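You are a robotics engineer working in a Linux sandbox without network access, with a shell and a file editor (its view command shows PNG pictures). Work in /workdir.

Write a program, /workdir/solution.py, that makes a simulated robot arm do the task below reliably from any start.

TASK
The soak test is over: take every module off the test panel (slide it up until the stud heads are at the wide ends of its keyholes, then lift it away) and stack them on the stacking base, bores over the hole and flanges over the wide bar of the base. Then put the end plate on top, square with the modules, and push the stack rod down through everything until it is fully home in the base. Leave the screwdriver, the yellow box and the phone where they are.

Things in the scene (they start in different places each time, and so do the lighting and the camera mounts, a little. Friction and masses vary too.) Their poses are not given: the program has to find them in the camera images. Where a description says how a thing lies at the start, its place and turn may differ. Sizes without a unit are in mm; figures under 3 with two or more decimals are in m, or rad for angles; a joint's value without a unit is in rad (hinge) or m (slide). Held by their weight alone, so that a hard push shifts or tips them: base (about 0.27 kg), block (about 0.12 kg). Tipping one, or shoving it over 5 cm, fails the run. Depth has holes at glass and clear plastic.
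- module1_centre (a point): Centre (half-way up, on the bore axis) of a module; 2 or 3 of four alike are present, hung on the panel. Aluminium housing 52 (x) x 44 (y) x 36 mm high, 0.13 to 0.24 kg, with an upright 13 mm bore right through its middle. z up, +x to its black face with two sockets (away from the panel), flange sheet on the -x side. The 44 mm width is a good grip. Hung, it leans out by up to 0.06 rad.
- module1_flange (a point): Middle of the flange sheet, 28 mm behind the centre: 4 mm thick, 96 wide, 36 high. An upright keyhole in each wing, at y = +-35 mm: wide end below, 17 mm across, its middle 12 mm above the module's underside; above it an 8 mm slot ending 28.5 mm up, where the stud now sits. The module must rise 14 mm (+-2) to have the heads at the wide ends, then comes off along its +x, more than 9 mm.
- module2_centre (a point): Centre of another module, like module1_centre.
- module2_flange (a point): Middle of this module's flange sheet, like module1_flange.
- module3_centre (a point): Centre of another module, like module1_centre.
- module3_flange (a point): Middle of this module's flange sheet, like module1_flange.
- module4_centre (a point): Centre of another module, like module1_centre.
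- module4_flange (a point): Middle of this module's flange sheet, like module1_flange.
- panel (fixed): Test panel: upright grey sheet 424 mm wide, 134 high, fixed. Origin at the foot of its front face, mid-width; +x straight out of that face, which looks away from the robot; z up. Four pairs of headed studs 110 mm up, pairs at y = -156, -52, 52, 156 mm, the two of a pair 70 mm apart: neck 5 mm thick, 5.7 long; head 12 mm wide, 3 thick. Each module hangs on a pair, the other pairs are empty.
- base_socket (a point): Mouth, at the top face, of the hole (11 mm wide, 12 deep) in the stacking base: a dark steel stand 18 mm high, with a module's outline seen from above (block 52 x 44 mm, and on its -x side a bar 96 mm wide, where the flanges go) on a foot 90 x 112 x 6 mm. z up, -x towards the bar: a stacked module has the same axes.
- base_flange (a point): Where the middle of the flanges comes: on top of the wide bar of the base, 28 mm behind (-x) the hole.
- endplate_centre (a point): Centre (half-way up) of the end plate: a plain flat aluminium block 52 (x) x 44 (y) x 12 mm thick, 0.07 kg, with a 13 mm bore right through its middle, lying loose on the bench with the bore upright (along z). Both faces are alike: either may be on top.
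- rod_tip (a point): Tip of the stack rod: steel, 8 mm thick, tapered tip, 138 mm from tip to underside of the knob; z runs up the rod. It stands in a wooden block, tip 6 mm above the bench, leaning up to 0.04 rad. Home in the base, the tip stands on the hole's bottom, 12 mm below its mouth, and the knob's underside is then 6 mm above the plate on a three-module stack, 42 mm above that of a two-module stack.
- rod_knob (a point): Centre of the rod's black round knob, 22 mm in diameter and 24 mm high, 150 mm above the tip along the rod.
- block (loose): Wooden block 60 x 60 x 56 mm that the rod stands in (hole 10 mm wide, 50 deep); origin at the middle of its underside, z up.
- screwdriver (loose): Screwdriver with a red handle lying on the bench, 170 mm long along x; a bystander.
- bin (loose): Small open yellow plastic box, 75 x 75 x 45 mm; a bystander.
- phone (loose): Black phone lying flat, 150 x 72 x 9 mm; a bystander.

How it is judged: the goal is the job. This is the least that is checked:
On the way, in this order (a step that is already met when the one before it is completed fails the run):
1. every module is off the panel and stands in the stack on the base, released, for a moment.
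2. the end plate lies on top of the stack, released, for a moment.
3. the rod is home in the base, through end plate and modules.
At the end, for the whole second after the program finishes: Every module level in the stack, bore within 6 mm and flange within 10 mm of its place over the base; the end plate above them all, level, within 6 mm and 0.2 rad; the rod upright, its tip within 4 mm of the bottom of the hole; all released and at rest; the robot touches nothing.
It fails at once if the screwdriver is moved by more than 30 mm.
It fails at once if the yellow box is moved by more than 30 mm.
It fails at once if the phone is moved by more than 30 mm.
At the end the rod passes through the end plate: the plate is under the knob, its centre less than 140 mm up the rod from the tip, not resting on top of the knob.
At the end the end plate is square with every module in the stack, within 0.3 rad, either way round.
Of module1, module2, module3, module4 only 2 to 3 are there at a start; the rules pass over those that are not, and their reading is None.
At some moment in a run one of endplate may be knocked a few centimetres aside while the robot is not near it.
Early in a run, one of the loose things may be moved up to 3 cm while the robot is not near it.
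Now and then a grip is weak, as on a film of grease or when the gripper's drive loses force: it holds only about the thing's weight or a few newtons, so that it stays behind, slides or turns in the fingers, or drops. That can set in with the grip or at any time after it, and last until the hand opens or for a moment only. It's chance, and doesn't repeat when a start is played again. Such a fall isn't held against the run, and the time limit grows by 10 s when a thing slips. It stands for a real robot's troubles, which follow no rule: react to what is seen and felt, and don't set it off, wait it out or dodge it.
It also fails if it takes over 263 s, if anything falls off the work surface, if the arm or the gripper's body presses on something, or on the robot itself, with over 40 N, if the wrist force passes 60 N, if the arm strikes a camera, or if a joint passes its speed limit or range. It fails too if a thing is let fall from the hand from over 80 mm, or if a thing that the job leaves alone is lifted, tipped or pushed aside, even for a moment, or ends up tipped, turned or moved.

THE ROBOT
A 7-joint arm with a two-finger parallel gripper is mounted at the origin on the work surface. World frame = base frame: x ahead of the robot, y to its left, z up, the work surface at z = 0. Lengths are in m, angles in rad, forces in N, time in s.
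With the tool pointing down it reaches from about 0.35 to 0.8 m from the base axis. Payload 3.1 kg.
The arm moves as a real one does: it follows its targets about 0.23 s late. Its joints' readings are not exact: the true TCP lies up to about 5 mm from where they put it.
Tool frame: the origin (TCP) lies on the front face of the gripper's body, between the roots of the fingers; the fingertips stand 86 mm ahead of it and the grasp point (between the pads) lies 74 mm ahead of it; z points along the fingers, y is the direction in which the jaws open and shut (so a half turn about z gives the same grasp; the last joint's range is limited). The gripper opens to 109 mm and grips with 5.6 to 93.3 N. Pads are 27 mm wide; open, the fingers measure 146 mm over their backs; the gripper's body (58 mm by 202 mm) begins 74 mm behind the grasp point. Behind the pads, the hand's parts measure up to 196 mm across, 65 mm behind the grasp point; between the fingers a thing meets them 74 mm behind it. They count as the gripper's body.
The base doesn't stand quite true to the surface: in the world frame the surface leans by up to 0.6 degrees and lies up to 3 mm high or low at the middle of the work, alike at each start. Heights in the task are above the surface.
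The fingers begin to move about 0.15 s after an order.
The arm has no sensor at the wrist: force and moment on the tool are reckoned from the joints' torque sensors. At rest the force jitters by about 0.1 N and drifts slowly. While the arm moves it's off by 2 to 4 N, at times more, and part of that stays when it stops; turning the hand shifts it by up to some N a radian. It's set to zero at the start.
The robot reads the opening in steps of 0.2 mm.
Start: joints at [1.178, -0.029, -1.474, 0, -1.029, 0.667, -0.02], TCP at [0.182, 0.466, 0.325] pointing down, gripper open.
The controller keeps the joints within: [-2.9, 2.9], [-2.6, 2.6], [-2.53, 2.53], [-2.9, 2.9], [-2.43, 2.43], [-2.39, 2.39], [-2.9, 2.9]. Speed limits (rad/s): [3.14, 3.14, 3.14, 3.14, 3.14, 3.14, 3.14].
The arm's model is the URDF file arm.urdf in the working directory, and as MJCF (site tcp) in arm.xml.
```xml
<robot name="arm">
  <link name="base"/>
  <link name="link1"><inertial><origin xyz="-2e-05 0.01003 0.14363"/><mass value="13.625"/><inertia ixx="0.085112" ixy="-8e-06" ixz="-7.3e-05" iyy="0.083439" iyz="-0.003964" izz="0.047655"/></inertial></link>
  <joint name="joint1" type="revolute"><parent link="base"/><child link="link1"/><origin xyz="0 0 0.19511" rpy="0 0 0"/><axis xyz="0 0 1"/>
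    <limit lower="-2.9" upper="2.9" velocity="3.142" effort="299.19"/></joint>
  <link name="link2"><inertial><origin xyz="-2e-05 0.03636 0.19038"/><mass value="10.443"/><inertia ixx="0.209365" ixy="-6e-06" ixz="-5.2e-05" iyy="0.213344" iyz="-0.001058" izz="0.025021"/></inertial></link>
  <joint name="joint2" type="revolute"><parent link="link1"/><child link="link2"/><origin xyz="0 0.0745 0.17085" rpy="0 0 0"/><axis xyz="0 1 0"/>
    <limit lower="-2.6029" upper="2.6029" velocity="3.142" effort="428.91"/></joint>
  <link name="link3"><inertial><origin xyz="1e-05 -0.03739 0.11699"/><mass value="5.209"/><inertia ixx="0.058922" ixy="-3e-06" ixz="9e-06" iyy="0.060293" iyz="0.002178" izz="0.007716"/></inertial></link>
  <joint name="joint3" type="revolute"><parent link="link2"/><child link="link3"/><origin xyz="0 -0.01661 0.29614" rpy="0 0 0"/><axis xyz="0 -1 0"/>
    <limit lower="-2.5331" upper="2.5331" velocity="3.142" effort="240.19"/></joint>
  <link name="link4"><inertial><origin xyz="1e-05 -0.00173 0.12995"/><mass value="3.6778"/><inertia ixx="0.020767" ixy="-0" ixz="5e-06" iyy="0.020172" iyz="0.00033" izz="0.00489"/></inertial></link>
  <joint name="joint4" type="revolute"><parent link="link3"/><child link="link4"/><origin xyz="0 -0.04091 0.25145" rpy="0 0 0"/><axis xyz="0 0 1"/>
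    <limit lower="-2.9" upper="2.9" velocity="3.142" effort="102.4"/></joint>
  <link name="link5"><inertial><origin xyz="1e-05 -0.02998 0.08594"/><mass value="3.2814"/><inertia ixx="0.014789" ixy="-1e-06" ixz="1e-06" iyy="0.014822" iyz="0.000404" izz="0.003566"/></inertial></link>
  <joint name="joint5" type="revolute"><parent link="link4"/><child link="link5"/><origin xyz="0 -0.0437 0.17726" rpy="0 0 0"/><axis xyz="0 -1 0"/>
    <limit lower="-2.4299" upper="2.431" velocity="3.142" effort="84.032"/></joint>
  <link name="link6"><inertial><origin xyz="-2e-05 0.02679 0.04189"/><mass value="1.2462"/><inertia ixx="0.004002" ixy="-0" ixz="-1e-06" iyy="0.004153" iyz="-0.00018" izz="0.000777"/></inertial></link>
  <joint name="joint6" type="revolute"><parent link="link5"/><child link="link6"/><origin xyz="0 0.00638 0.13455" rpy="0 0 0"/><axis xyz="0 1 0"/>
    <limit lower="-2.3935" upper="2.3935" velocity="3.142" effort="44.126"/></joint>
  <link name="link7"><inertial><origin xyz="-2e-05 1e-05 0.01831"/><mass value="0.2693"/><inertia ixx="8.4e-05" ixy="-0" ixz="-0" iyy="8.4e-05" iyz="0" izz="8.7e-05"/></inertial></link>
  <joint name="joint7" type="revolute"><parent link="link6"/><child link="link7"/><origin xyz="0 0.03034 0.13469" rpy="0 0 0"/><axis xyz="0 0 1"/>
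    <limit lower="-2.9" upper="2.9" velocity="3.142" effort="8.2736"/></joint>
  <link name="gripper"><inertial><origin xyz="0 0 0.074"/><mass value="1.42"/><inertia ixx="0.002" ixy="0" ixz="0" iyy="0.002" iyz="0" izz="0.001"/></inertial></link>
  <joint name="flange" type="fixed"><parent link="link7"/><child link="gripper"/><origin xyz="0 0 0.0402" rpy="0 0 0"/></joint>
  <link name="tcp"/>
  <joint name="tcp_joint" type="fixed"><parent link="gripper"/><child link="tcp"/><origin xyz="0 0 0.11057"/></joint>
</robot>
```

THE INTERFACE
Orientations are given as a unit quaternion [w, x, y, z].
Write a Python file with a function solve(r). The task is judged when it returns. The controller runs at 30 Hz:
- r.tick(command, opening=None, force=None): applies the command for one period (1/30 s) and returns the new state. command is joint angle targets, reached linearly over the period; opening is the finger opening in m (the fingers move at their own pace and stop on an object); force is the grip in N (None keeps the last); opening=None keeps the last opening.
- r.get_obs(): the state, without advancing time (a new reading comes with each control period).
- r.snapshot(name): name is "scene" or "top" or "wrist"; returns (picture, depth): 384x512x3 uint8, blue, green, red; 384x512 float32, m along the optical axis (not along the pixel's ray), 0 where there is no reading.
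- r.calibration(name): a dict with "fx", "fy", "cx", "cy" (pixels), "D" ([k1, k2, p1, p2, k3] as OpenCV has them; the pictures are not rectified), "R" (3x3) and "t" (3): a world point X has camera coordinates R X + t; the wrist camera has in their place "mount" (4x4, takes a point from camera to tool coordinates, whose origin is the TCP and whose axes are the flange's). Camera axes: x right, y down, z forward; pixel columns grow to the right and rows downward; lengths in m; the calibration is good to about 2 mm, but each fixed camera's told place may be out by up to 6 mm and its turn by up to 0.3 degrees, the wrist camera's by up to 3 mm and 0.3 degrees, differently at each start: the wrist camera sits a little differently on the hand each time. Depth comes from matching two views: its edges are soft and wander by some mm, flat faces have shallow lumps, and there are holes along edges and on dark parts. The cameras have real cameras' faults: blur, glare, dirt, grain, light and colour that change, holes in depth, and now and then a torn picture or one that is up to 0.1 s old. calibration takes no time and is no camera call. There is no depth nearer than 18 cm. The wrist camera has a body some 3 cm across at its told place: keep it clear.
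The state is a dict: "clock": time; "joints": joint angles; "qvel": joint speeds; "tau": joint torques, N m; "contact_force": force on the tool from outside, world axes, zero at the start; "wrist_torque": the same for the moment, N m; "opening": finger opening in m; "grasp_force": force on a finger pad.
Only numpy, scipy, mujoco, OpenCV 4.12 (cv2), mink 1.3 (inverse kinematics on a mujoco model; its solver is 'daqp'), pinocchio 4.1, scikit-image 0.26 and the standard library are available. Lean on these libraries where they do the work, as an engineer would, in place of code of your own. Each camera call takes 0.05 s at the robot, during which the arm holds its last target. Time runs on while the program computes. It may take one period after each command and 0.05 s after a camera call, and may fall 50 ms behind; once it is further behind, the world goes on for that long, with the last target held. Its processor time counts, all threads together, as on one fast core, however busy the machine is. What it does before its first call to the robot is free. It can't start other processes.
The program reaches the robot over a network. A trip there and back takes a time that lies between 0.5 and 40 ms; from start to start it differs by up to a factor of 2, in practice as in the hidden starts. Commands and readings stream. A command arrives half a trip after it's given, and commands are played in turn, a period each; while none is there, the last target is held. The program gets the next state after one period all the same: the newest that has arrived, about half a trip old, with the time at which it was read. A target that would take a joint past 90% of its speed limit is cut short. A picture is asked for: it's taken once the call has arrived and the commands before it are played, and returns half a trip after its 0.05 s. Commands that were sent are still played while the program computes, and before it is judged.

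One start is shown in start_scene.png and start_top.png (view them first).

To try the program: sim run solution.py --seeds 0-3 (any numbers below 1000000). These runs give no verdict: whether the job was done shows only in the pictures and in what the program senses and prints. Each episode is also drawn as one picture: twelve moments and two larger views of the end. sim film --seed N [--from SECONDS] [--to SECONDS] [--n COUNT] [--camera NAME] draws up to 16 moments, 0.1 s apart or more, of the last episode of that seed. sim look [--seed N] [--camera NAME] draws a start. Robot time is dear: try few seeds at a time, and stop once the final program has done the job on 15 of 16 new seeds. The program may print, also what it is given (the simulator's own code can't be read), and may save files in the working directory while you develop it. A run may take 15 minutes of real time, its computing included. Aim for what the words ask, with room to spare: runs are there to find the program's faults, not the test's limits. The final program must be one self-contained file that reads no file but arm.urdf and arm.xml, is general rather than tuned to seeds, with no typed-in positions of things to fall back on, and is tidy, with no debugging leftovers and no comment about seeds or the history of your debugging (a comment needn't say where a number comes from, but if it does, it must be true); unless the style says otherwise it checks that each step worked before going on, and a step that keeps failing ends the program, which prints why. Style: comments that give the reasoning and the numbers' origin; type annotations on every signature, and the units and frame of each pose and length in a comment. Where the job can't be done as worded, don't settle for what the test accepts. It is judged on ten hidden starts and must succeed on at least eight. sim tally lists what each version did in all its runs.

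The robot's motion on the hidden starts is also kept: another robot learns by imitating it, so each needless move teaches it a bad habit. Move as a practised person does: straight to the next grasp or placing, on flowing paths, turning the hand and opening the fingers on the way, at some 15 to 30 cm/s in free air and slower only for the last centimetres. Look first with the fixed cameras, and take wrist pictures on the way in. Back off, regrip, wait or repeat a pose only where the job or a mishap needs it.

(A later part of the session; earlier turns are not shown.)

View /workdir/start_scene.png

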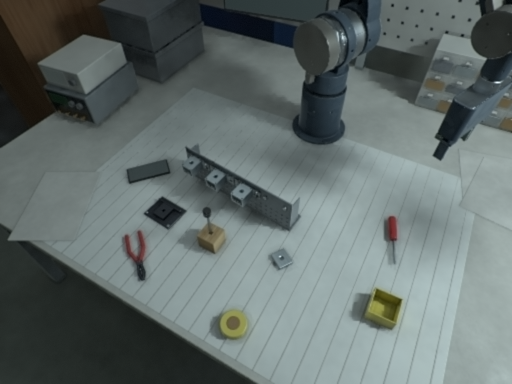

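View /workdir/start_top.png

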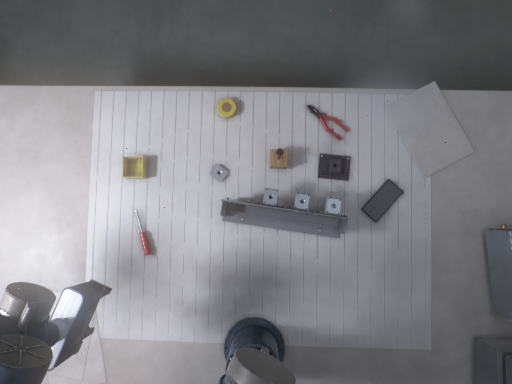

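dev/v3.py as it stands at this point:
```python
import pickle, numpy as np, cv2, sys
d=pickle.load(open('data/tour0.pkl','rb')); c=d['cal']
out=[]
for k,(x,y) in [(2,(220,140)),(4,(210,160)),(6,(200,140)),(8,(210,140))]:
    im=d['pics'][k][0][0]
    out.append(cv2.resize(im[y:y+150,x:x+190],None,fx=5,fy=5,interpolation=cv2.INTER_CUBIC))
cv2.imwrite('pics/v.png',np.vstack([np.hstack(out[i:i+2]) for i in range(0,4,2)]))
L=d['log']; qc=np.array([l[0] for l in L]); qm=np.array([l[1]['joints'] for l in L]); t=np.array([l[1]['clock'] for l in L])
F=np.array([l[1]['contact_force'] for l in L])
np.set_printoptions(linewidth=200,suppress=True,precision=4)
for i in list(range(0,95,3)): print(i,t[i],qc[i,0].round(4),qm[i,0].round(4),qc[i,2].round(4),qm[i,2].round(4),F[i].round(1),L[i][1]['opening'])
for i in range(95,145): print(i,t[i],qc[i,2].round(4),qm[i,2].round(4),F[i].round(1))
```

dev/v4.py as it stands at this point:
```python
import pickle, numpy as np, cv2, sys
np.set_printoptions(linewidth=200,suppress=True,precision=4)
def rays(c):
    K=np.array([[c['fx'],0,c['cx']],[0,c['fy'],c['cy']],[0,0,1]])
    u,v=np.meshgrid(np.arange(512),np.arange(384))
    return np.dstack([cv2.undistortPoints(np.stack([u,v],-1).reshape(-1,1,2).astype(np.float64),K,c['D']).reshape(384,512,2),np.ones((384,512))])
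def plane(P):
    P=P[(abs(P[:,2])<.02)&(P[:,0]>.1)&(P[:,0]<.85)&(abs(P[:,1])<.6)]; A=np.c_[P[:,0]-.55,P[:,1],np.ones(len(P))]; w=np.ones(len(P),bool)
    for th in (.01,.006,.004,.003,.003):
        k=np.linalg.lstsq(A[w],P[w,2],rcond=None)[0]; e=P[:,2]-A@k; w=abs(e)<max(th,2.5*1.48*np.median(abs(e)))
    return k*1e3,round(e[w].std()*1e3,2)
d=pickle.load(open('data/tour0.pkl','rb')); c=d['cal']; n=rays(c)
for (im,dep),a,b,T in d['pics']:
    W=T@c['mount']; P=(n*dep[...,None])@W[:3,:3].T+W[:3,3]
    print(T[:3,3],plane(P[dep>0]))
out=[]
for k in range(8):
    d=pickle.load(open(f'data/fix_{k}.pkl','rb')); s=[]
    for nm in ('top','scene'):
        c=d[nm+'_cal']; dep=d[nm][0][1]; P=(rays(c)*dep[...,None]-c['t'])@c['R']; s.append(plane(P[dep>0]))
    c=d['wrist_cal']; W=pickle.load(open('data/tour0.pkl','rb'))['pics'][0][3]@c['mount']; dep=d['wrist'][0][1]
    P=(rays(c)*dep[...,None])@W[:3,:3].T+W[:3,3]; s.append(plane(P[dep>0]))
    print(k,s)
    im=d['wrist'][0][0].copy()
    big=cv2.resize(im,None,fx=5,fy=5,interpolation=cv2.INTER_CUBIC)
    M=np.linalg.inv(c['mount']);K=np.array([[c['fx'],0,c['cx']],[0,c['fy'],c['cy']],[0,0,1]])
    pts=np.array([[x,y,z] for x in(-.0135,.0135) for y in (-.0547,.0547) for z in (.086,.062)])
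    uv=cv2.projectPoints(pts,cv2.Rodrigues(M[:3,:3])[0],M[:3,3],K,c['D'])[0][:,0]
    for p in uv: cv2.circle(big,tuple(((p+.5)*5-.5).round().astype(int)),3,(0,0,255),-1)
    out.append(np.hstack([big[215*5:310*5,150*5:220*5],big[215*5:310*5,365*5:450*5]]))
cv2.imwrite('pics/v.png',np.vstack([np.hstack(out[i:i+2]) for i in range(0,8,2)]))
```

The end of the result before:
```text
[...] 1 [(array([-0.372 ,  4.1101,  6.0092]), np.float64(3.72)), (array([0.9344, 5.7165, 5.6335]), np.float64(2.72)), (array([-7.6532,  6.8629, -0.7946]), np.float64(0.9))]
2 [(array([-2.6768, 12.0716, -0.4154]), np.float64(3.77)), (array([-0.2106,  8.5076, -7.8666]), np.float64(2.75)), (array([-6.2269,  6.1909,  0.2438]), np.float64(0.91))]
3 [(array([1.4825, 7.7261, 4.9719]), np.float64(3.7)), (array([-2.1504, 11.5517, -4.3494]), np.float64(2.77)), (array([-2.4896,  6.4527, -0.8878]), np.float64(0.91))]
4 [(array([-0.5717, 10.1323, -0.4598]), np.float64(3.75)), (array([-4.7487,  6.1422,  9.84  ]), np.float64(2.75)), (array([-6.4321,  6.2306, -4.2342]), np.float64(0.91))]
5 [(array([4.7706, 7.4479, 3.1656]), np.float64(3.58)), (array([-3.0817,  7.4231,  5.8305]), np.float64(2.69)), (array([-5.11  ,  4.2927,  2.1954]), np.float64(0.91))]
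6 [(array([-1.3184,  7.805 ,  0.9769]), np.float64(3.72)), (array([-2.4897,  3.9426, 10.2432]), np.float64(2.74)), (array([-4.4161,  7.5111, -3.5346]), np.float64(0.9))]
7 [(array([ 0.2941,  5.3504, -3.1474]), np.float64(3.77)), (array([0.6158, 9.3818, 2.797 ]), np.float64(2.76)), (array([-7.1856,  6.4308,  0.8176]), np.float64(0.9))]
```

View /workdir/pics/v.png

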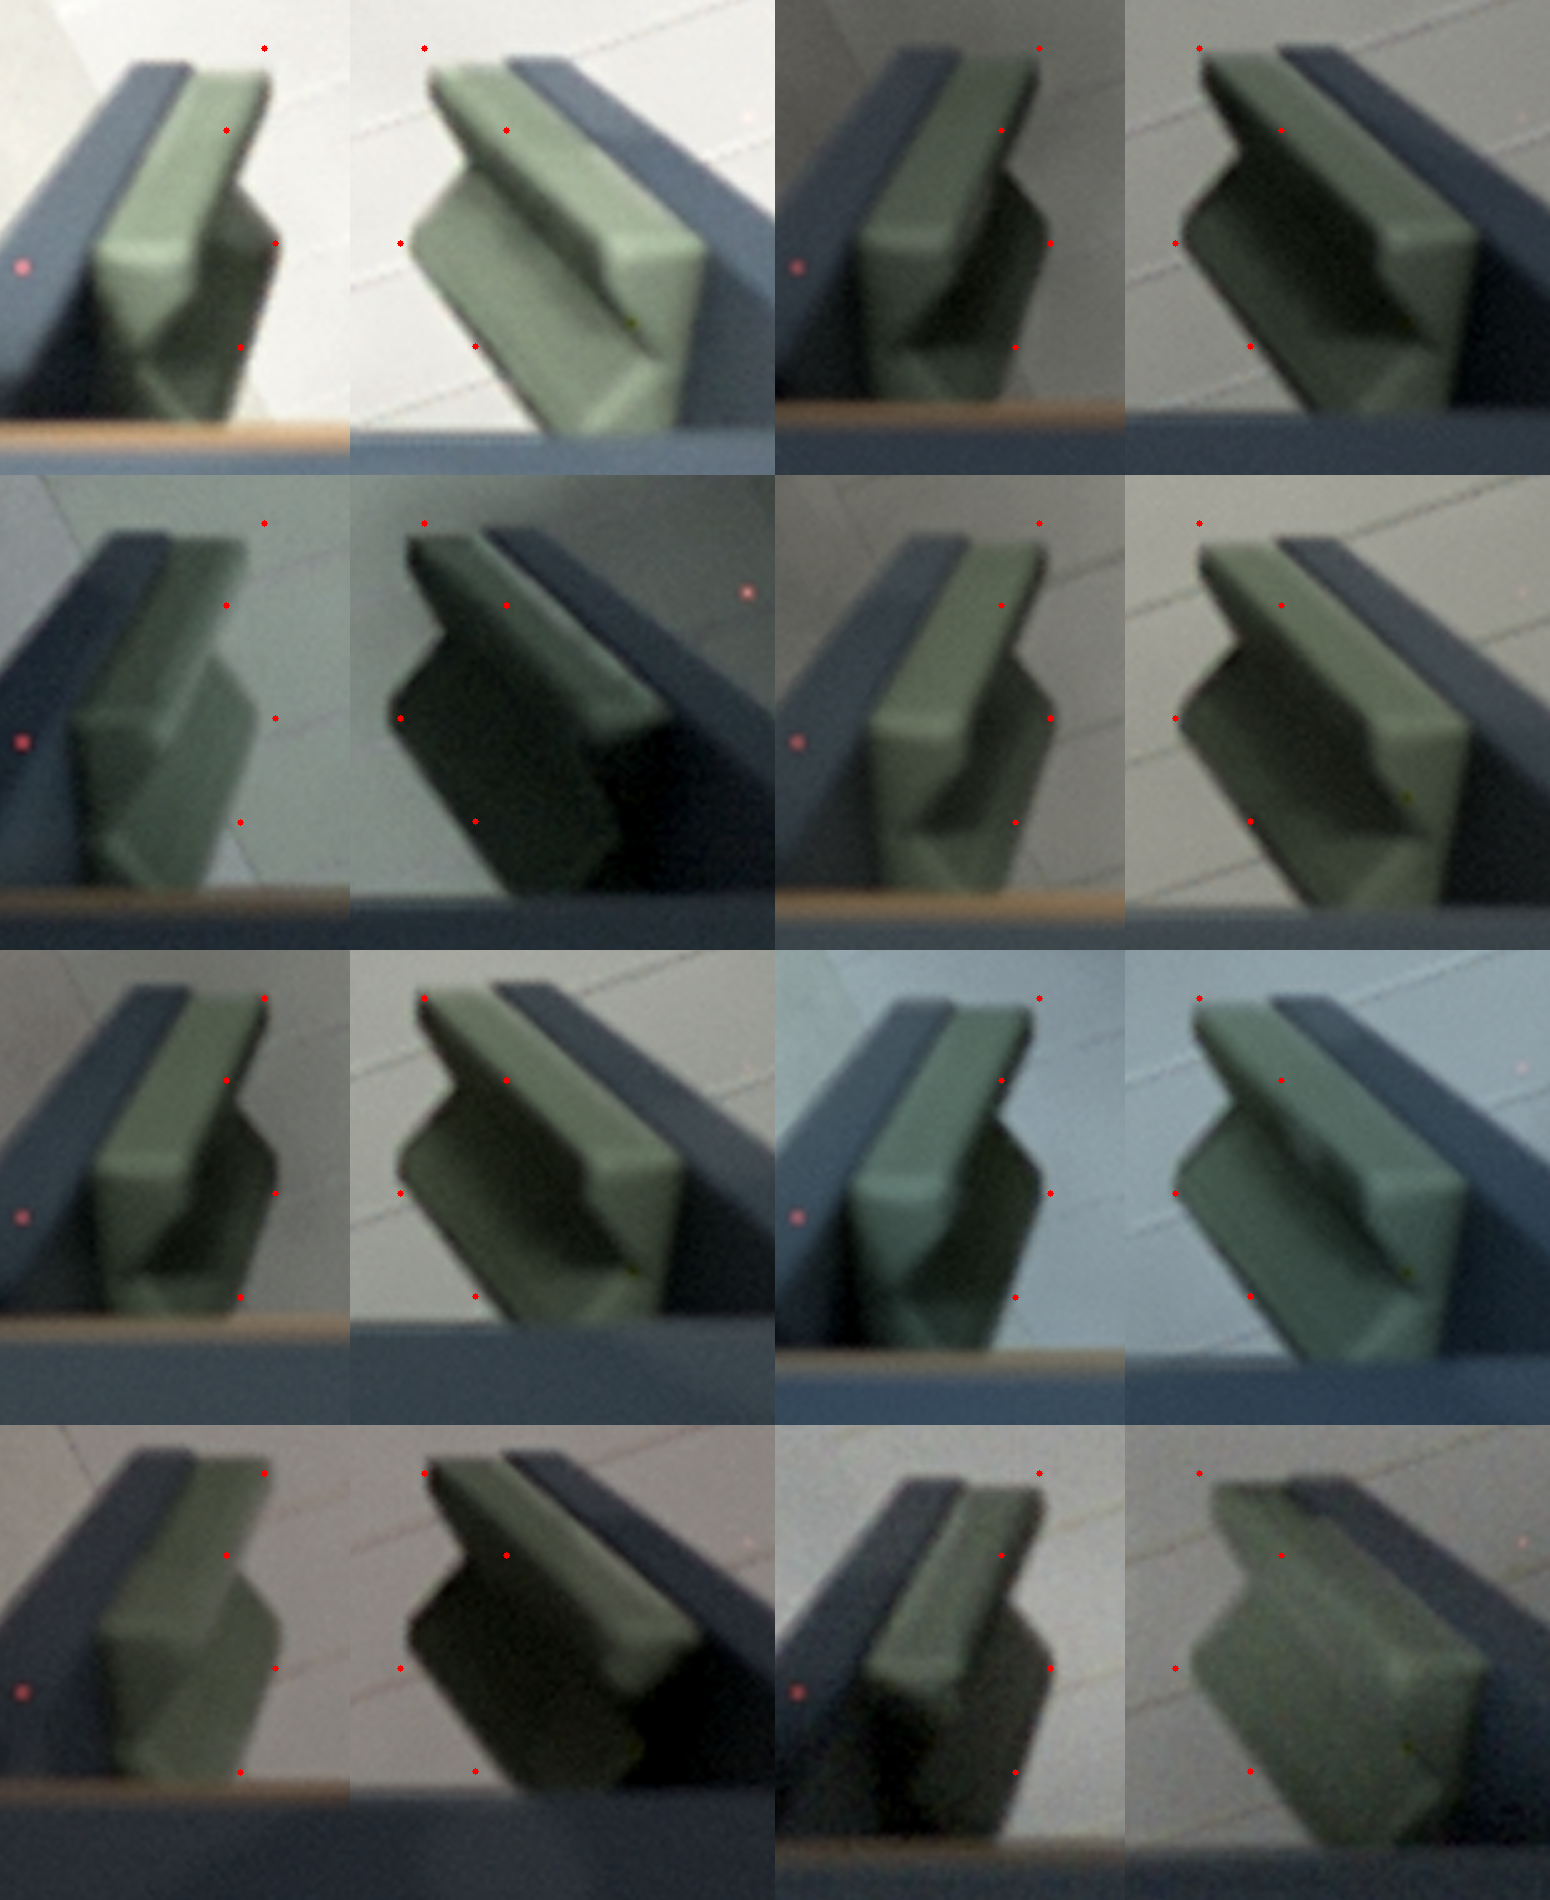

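```bash
cd /workdir; cat > dev/v5.py <<'E'
import pickle, numpy as np, cv2, sys
exec(open('dev/v4.py').read().split("d=pickle")[0])
d=pickle.load(open('data/tour0.pkl','rb')); c=d['cal']; n=rays(c);K=np.array([[c['fx'],0,c['cx']],[0,c['fy'],c['cy']],[0,0,1]])
out=[]
for k,x,y,h,yaw in [(4,.513,.077,.12,-.125),(8,.56,-.185,.018,-.04),(8,.56,-.185,.006,-.04),(6,.633,-.063,.012,0),(2,.575,.275,.056,0),(2,.575,.275,.168,0)]:
    (im,dep),a,b,T=d['pics'][k]
    W=T@c['mount']; P=(n*dep[...,None])@W[:3,:3].T+W[:3,3]; pl=plane(P[dep>0])[0]/1e3
    g=np.arange(.065,-.065,-.0002); U,V=np.meshgrid(g,g,indexing='ij'); X=x+U*np.cos(yaw)-V*np.sin(yaw); Y=y+U*np.sin(yaw)+V*np.cos(yaw)
    Q=np.stack([X,Y,h+pl[0]*(X-.55)+pl[1]*Y+pl[2]],-1).reshape(-1,3); M=np.linalg.inv(W)
    uv=cv2.projectPoints(Q,cv2.Rodrigues(M[:3,:3])[0],M[:3,3],K,c['D'])[0].reshape(*X.shape,2).astype(np.float32)
    o=cv2.remap(im,uv[...,0],uv[...,1],cv2.INTER_CUBIC); out.append(o)
    hh=P[...,2]-(pl[0]*(P[...,0]-.55)+pl[1]*P[...,1]+pl[2]); s=(dep>0)&(np.hypot(P[...,0]-x,P[...,1]-y)<.02)&(abs(hh-h)<.006)
    if s.sum()>10: print(k,np.median(hh[s]),np.linalg.lstsq(np.c_[P[s][:,0]-x,P[s][:,1]-y,np.ones(s.sum())],hh[s],rcond=None)[0])
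cv2.imwrite('pics/v.png',np.vstack([np.hstack(out[i:i+3]) for i in (0,3)]))
E
python3 dev/v5.py
```

View /workdir/pics/v.png

```text
4 0.11796727395204047 [-0.0559  0.0045  0.118 ]
8 0.017517458206448976 [0.0022 0.0042 0.0174]
8 0.006183350960381109 [ 0.0262 -0.1203  0.0076]
6 0.01152489443060579 [0.0251 0.0164 0.0113]
2 0.0554759624694215 [-0.0284 -0.0121  0.0554]
2 0.16763152054810002 [-0.164  -0.0642  0.1651]
```

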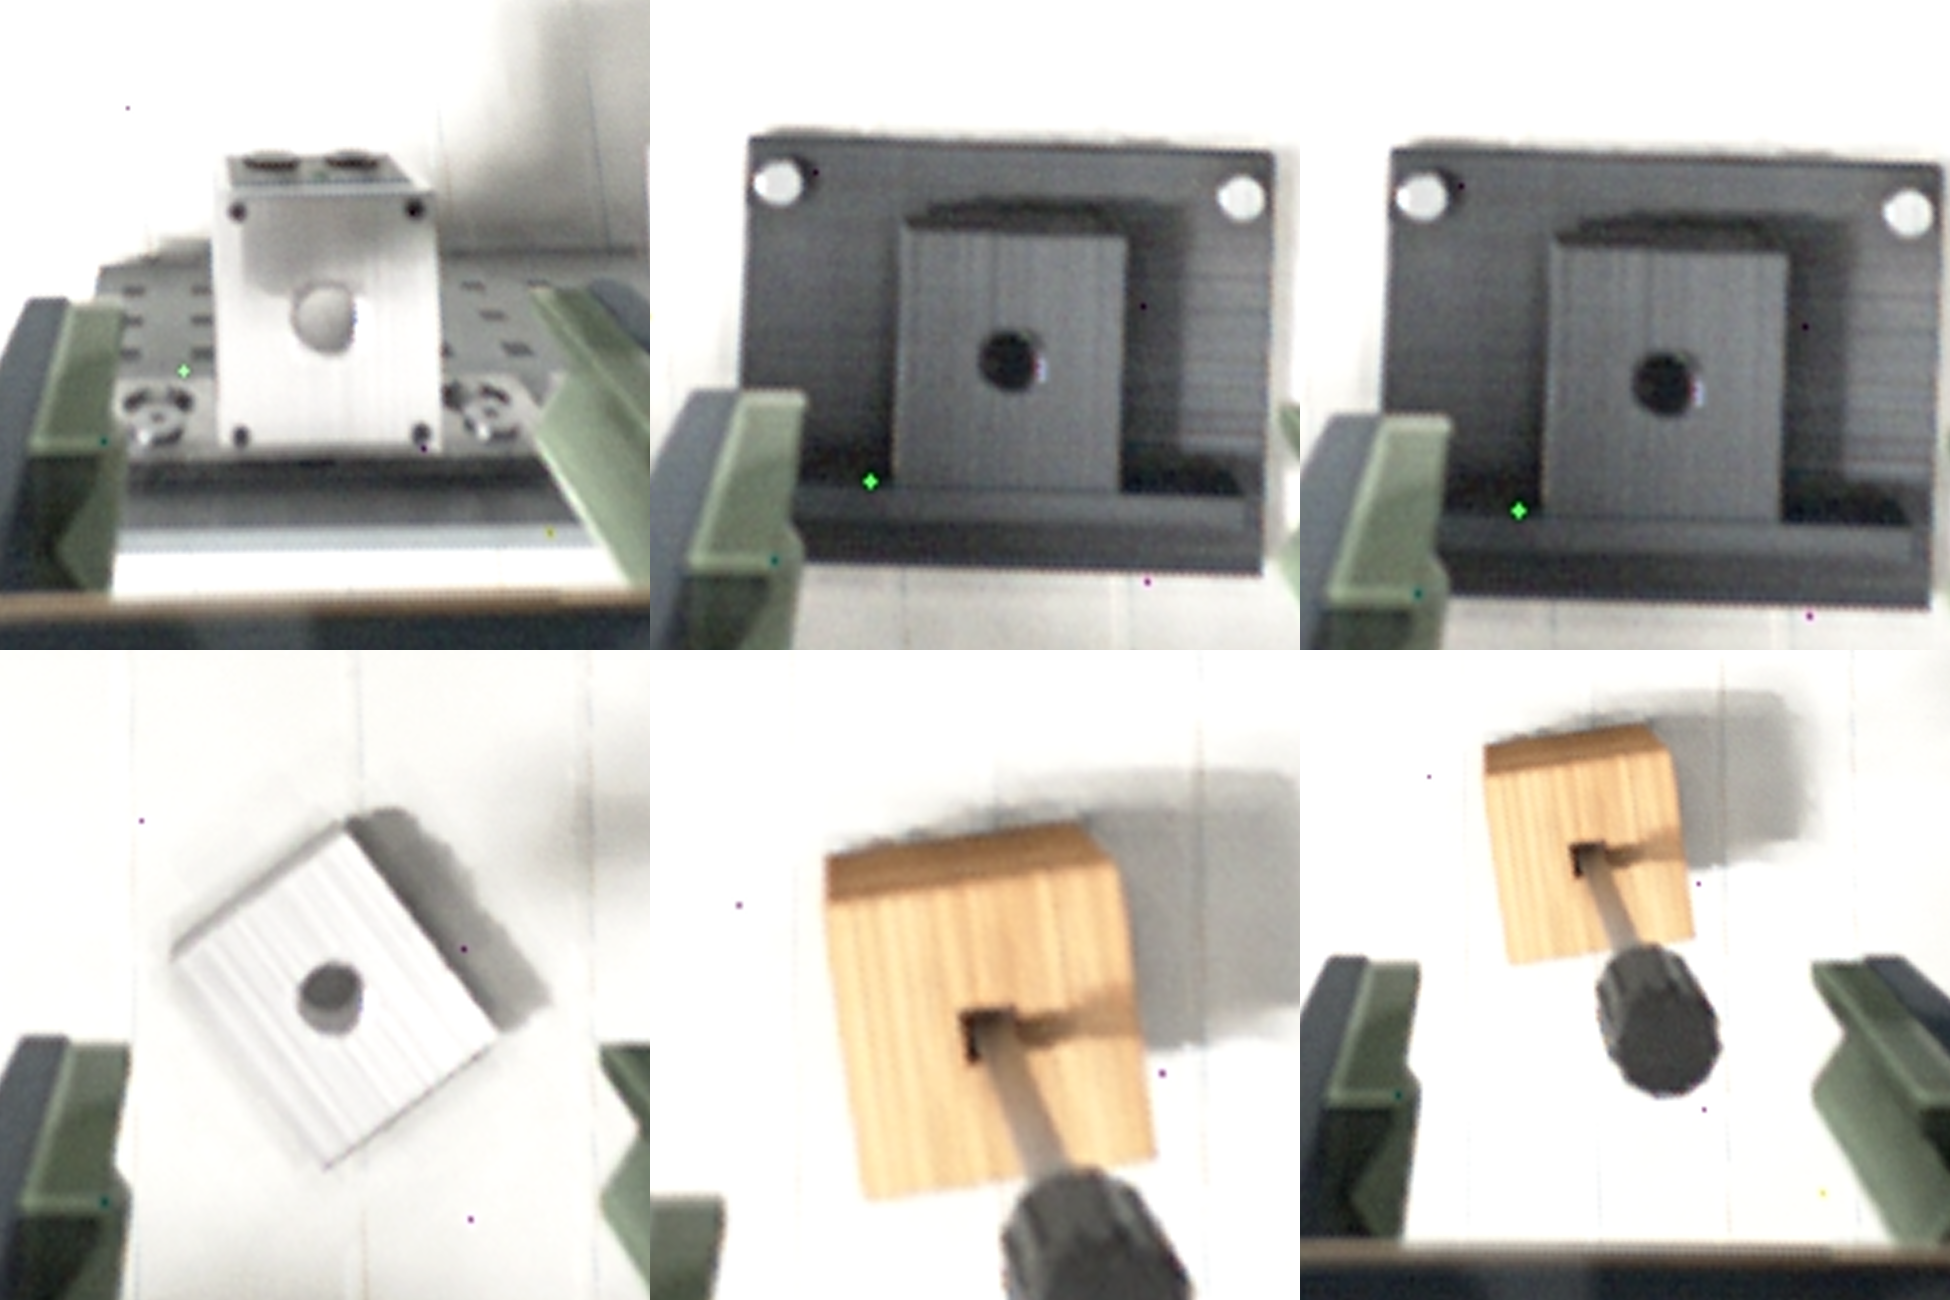

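```bash
cd /workdir; python3 - <<'E'
s=open('dev/cap1.py').read()
a=s.index("    snap()\n    go([.575")
s=s[:a]+'''    go([.566,.268,.22],0,2.5,.05); snap()
    go([.566,.268,.157],0,1); snap()
    for i in range(25): o=r.tick(st['q'],0,20); log.append((st['q'],o)); print(o['opening'],round(o['grasp_force'],2),o['contact_force'].round(1))
    snap()
    go([.566,.268,.24],0,1.5); snap()
    go([.62,.20,.24],0,1); snap()
    go([.62,.20,.16],0,1); snap()
    f0=r.get_obs()['contact_force'][2]
    for i in range(200):
        go(st['p']-[0,0,.074+.0002],0,1/30+1e-6,hold=0); o=log[-1][1]; f=o['contact_force'][2]-f0
        if f>1.5: print(i,st['p'][2].round(4),fk(o['joints'])[2,3].round(5),f.round(1))
        if f>22: break
    go([.62,.20,.24],0,1); snap()
    # pictures while moving
    n0=len(pics)
    for i in range(60):
        go(st['p']+[0,-.002,-.074+.002],0,1/30+1e-6,hold=0)
        if i%5==4: snap()
    go(st['p']-[0,0,.074],0,.1); snap()
    pickle.dump(dict(log=log,pics=pics,cal=r.calibration('wrist')),open('/workdir/data/tour1.pkl','wb'))
'''
open('dev/cap2.py','w').write(s)
E
sim run dev/cap2.py --seeds 0
cat > dev/v3.py <<'E'
import pickle, numpy as np, cv2, sys
d=pickle.load(open('data/tour1.pkl','rb')); c=d['cal']
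out=[]
for k in [1,2,3,4,5,6]:
    im=d['pics'][k][0][0]; x,y=230,160
    out.append(cv2.resize(im[y:y+140,x:x+130],None,fx=5,fy=5,interpolation=cv2.INTER_CUBIC))
cv2.imwrite('pics/v.png',np.vstack([np.hstack(out[i:i+3]) for i in (0,3)]))
E
python3 dev/v3.py
```

View /workdir/pics/v.png

```text
seed 0: ran (20.64 s)
  peaks (forces smoothed over 0.04 s; joint_speed as a share of its limit): {'wrist_N': 23.63, 'joint_speed': 0.18}
  printed:
    [[-0.364 -0.931 -0.005  0.181]
     [-0.931  0.364 -0.009  0.465]
     [ 0.01   0.002 -1.     0.321]
     [ 0.     0.     0.     1.   ]]
    0 3.1667 3.2167 [-0.03 -0.09  0.04] [ 0.0002 -0.0002 -0.0002 -0.0005  0.      0.0001 -0.    ] [ 6.43 -6.47 -1.17]
    1 4.8833 4.9417 [0.08 0.11 0.28] [-0.     -0.0003  0.0002  0.0002 -0.0001 -0.0001 -0.    ] [ 6.58 -6.46 -0.02]
    0.05005 0.0 [ 6.5 -6.6 -0.4]
    0.05005 0.0 [ 6.5 -6.5 -0.2]
    0.05005 0.0 [ 6.3 -6.8 -0.1]
    0.05005 0.0 [ 6.6 -6.6 -0.2]
    0.049174999999999996 0.0 [ 6.4 -6.6  0.1]
    0.045675 0.0 [ 6.5 -6.5 -0.2]
    0.040425 0.0 [ 6.4 -6.6 -0.1]
    0.034475 0.0 [ 6.5 -6.5 -0.2]
    0.028175 0.0 [ 6.4 -6.5 -0.1]
    0.0217 15.5 [ 6.  -7.2 -0.1]
    0.021525 19.84 [ 6.9 -6.5 -0.5]
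    0.021525 19.83 [ 6.4 -6.1 -0.2]
    0.021525 19.84 [ 6.5 -6.3 -0.1]
    0.021525 19.84 [ 6.6 -6.1 -0.2]
    0.021525 19.84 [ 6.3 -6.2 -0.1]
    0.021525 19.84 [ 6.4 -6.3 -0.1]
    0.021525 19.84 [ 6.5 -6.3 -0.1]
    0.021525 19.84 [ 6.6 -6.5 -0.6]
    0.021525 19.84 [ 6.6 -6.3 -0.6]
    0.021525 19.84 [ 6.6 -6.2 -0.1]
    0.021525 19.84 [ 6.6 -6.3 -0.3]
    0.021525 19.84 [ 6.7 -6.3 -0.3]
    0.021525 19.84 [ 6.6 -6.3 -0.2]
    0.021525 19.84 [ 6.7 -6.2 -0.2]
    0.021525 19.84 [ 6.6 -6.3 -0. ]
    2 5.775 5.825 [0.07 0.14 0.23] [ 0.     -0.0003  0.0001  0.0002  0.     -0.0002  0.    ] [ 6.53 -6.36 -0.38]
    3 7.9917 8.05 [ 0.03 -0.03 -0.06] [-0.     -0.     -0.0001 -0.0001  0.     -0.0001 -0.    ] [ 7.35 -5.99 -2.64]
    4 9.7167 9.7667 [-0.15  0.14  0.03] [ 0.0003 -0.0002 -0.0002 -0.0001  0.      0.0002  0.0001] [ 5.34 -6.95 -0.78]
    5 11.4333 11.4917 [ 0.08 -0.02  0.27] [-0.     -0.0002  0.0003 -0.0001 -0.0001  0.0001 -0.    ] [ 6.12 -6.7  -0.01]
    54 0.223 0.22449 2.0
    56 0.2226 0.22446 4.0
    57 0.2224 0.22445 4.4
    58 0.2222 0.22444 4.7
    59 0.222 0.2244 6.6
    60 0.2218 0.22437 7.7
    61 0.2216 0.22437 8.5
    62 0.2214 0.22434 9.4
    63 0.2212 0.22432 10.1
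    64 0.221 0.2243 11.0
    65 0.2208 0.22427 12.0
    66 0.2206 0.22425 12.6
    67 0.2204 0.22423 13.4
    68 0.2202 0.22421 13.6
    69 0.22 0.22417 15.1
    70 0.2198 0.22415 15.6
    71 0.2196 0.22411 16.3
    72 0.2194 0.22407 17.5
    73 0.2192 0.22405 18.1
    74 0.219 0.22403 19.2
    75 0.2188 0.22399 19.2
    76 0.2186 0.224 19.9
    77 0.2184 0.22393 20.9
    78 0.2182 0.22391 21.1
    79 0.218 0.22388 22.4
    6 15.825 15.875 [-0.    0.07 -0.21] [ 0.     -0.     -0.0005  0.0001  0.0002 -0.0004 -0.    ] [ 6.49 -7.51 -1.55]
    7 16.0417 16.1 [-0.41  6.89 -7.92] [ 0.0102  0.0042 -0.0127  0.0002  0.0143 -0.0003  0.0094] [ 6.54 -6.34 -1.78]
    8 16.2667 16.3167 [ 0.07  8.37 -8.96] [ 0.0123  0.0032 -0.0169  0.0002  0.019  -0.0003  0.0124] [ 5.65 -6.27 -1.42]
    9 16.4833 16.5333 [ 0.11  8.81 -8.77] [ 0.0131  0.001  -0.0197  0.0002  0.0206 -0.0003  0.0131] [ 6.39 -6.2  -1.82]
    10 16.7 16.7583 [-0.04  8.5  -8.47] [ 0.0128 -0.0007 -0.0214  0.0001  0.0205  0.      0.0127] [ 6.08 -5.38 -2.61]
    11 16.925 16.975 [-0.15  8.87 -8.03] [ 0.0135 -0.0037 -0.0248  0.0001  0.0219  0.0002  0.0132] [ 6.4  -6.66 -2.55]
    12 17.1417 17.2 [-0.09  8.54 -7.98] [ 0.0131 -0.0049 -0.0264  0.0001  0.022   0.0002  0.0129] [ 6.65 -6.27 -1.86]
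    13 17.3667 17.4167 [-0.09  8.89 -8.79] [ 0.0137 -0.0064 -0.0305  0.0001  0.0238  0.0002  0.0134] [ 6.58 -7.07 -2.46]
    14 17.5833 17.6417 [-0.05  8.54 -8.42] [ 0.0132 -0.0084 -0.0327  0.0001  0.0241  0.0002  0.013 ] [ 5.92 -7.64 -3.51]
    15 17.8083 17.8583 [-0.06  8.89 -8.81] [ 0.0139 -0.0113 -0.0382  0.0001  0.0264  0.0002  0.0136] [ 5.63 -5.78 -3.11]
    16 18.025 18.0833 [-0.    8.55 -8.41] [ 0.0134 -0.0141 -0.0417  0.0001  0.0273  0.0002  0.0132] [ 6.91 -5.89 -1.88]
    17 18.25 18.3 [-0.04  8.87 -8.77] [ 0.014  -0.0188 -0.0499  0.      0.0307  0.0002  0.0137] [ 7.29 -6.59 -2.17]
    18 18.4667 18.5167 [ 0.01  8.96 -8.77] [ 0.0142 -0.0249 -0.0597  0.      0.0346  0.0002  0.014 ] [ 6.88 -7.05 -1.41]
    19 19.2833 19.3417 [-0.09  0.07 -0.05] [ 0.0002 -0.0002 -0.0004 -0.0001  0.0001  0.0001  0.    ] [ 6.97 -6.7  -2.03]
seed 0 drawn, picture: /workdir/pics/film_10_0.png
1 run
```

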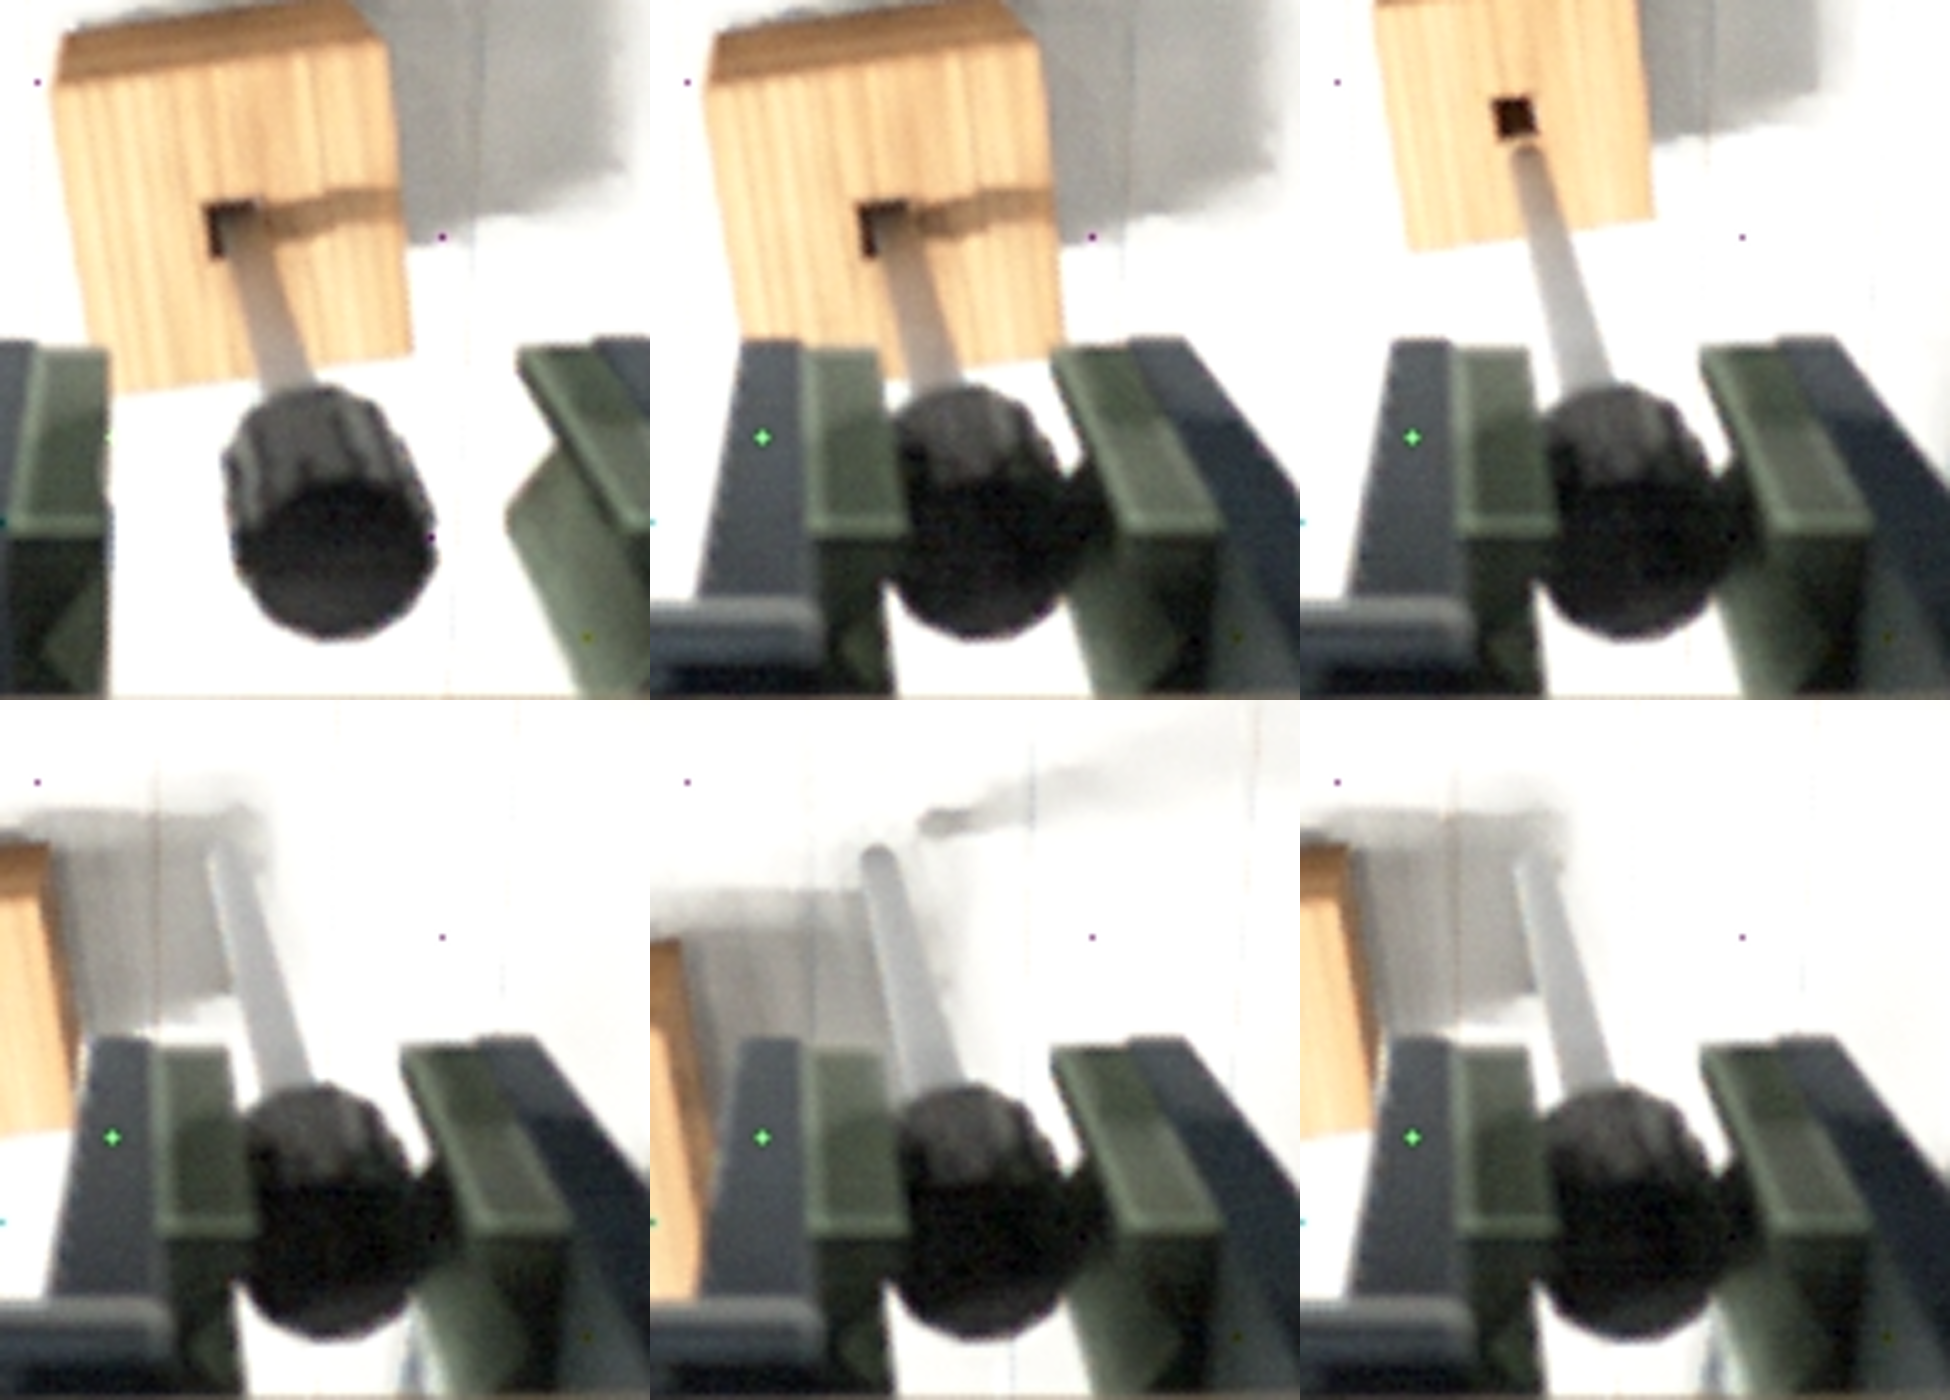

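```bash
cd /workdir; cat > dev/v6.py <<'E'
import pickle, numpy as np, cv2, sys, mujoco
from scipy.optimize import least_squares
from scipy.signal import lfilter
exec(open('dev/v4.py').read().split("d=pickle")[0])
m=mujoco.MjModel.from_xml_path('arm.xml'); D=mujoco.MjData(m)
def fk(q):
    D.qpos[:]=q; mujoco.mj_kinematics(m,D); T=np.eye(4); T[:3,3]=D.site_xpos[0]; T[:3,:3]=D.site_xmat[0].reshape(3,3); return T
d=pickle.load(open('data/tour1.pkl','rb')); c=d['cal']; n=rays(c)
for (im,dep),a,b,T in d['pics'][6:]:
    s=[]
    for o in (a,b):
        W=fk(o['joints'])@c['mount']; P=(n*dep[...,None])@W[:3,:3].T+W[:3,3]; pl=plane(P[dep>0])[0]; s.append(pl[2]+pl[0]*.1+pl[1]*W[1,3])
    print(round(b['clock']-a['clock'],4),np.round(s,2),((fk(b['joints']+b['qvel']*.01)-fk(b['joints']))[2,3]*1e5).round(1))
L=pickle.load(open('data/tour0.pkl','rb'))['log']
qc=np.array([l[0] for l in L]); qm=np.array([l[1]['joints'] for l in L]); t=np.array([l[1]['clock'] for l in L])
tt=np.arange(t[0],t[-1],.002)
for j in (0,1,2,4,6):
    def f(p):
        u=np.interp(tt-p[0],t,qc[:,j])-qc[0,j]
        for tau in p[1:3]:
            a=np.exp(-.002/abs(tau)); u=lfilter([1-a],[1,-a],u)
        return (np.interp(t,tt,u)+qc[0,j]-qm[:,j])[20:]
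    r=least_squares(f,[.08,.1,.03]); print(j,r.x,r.fun.std(),abs(r.fun).max())
E
python3 dev/v6.py
```

```text
0.05 [0.63 0.66] 4.5
0.0583 [0.56 2.  ] 30.6
0.05 [1.97 4.42] 49.6
0.05 [0.4  2.55] 46.5
0.0583 [-0.03  2.62] 48.5
0.05 [0.21 2.63] 54.7
0.0583 [-0.15  2.05] 40.7
0.05 [0.05 2.23] 48.2
0.0584 [2.85 5.54] 48.3
0.05 [-0.14  2.08] 47.4
0.0583 [-0.23  2.51] 49.3
0.05 [-0.3   1.97] 47.0
0.05 [-0.41  1.95] 49.4
0.0584 [-0.52 -0.49] -2.2
0 [0.0853 0.1313 0.0016] 0.0004991251180006313 0.0019184109738131228
1 [0.0948 0.1208 0.0001] 0.0009622437014382465 0.002351717088241556
2 [0.0785 0.1437 0.0001] 0.0008128353928097188 0.001990538862026492
4 [ 0.0758  0.1481 -0.0002] 0.0006095579217998706 0.0021199679086680856
6 [0.0107 0.1205 0.0903] 0.00011321089897129828 0.0006499030236084558
```

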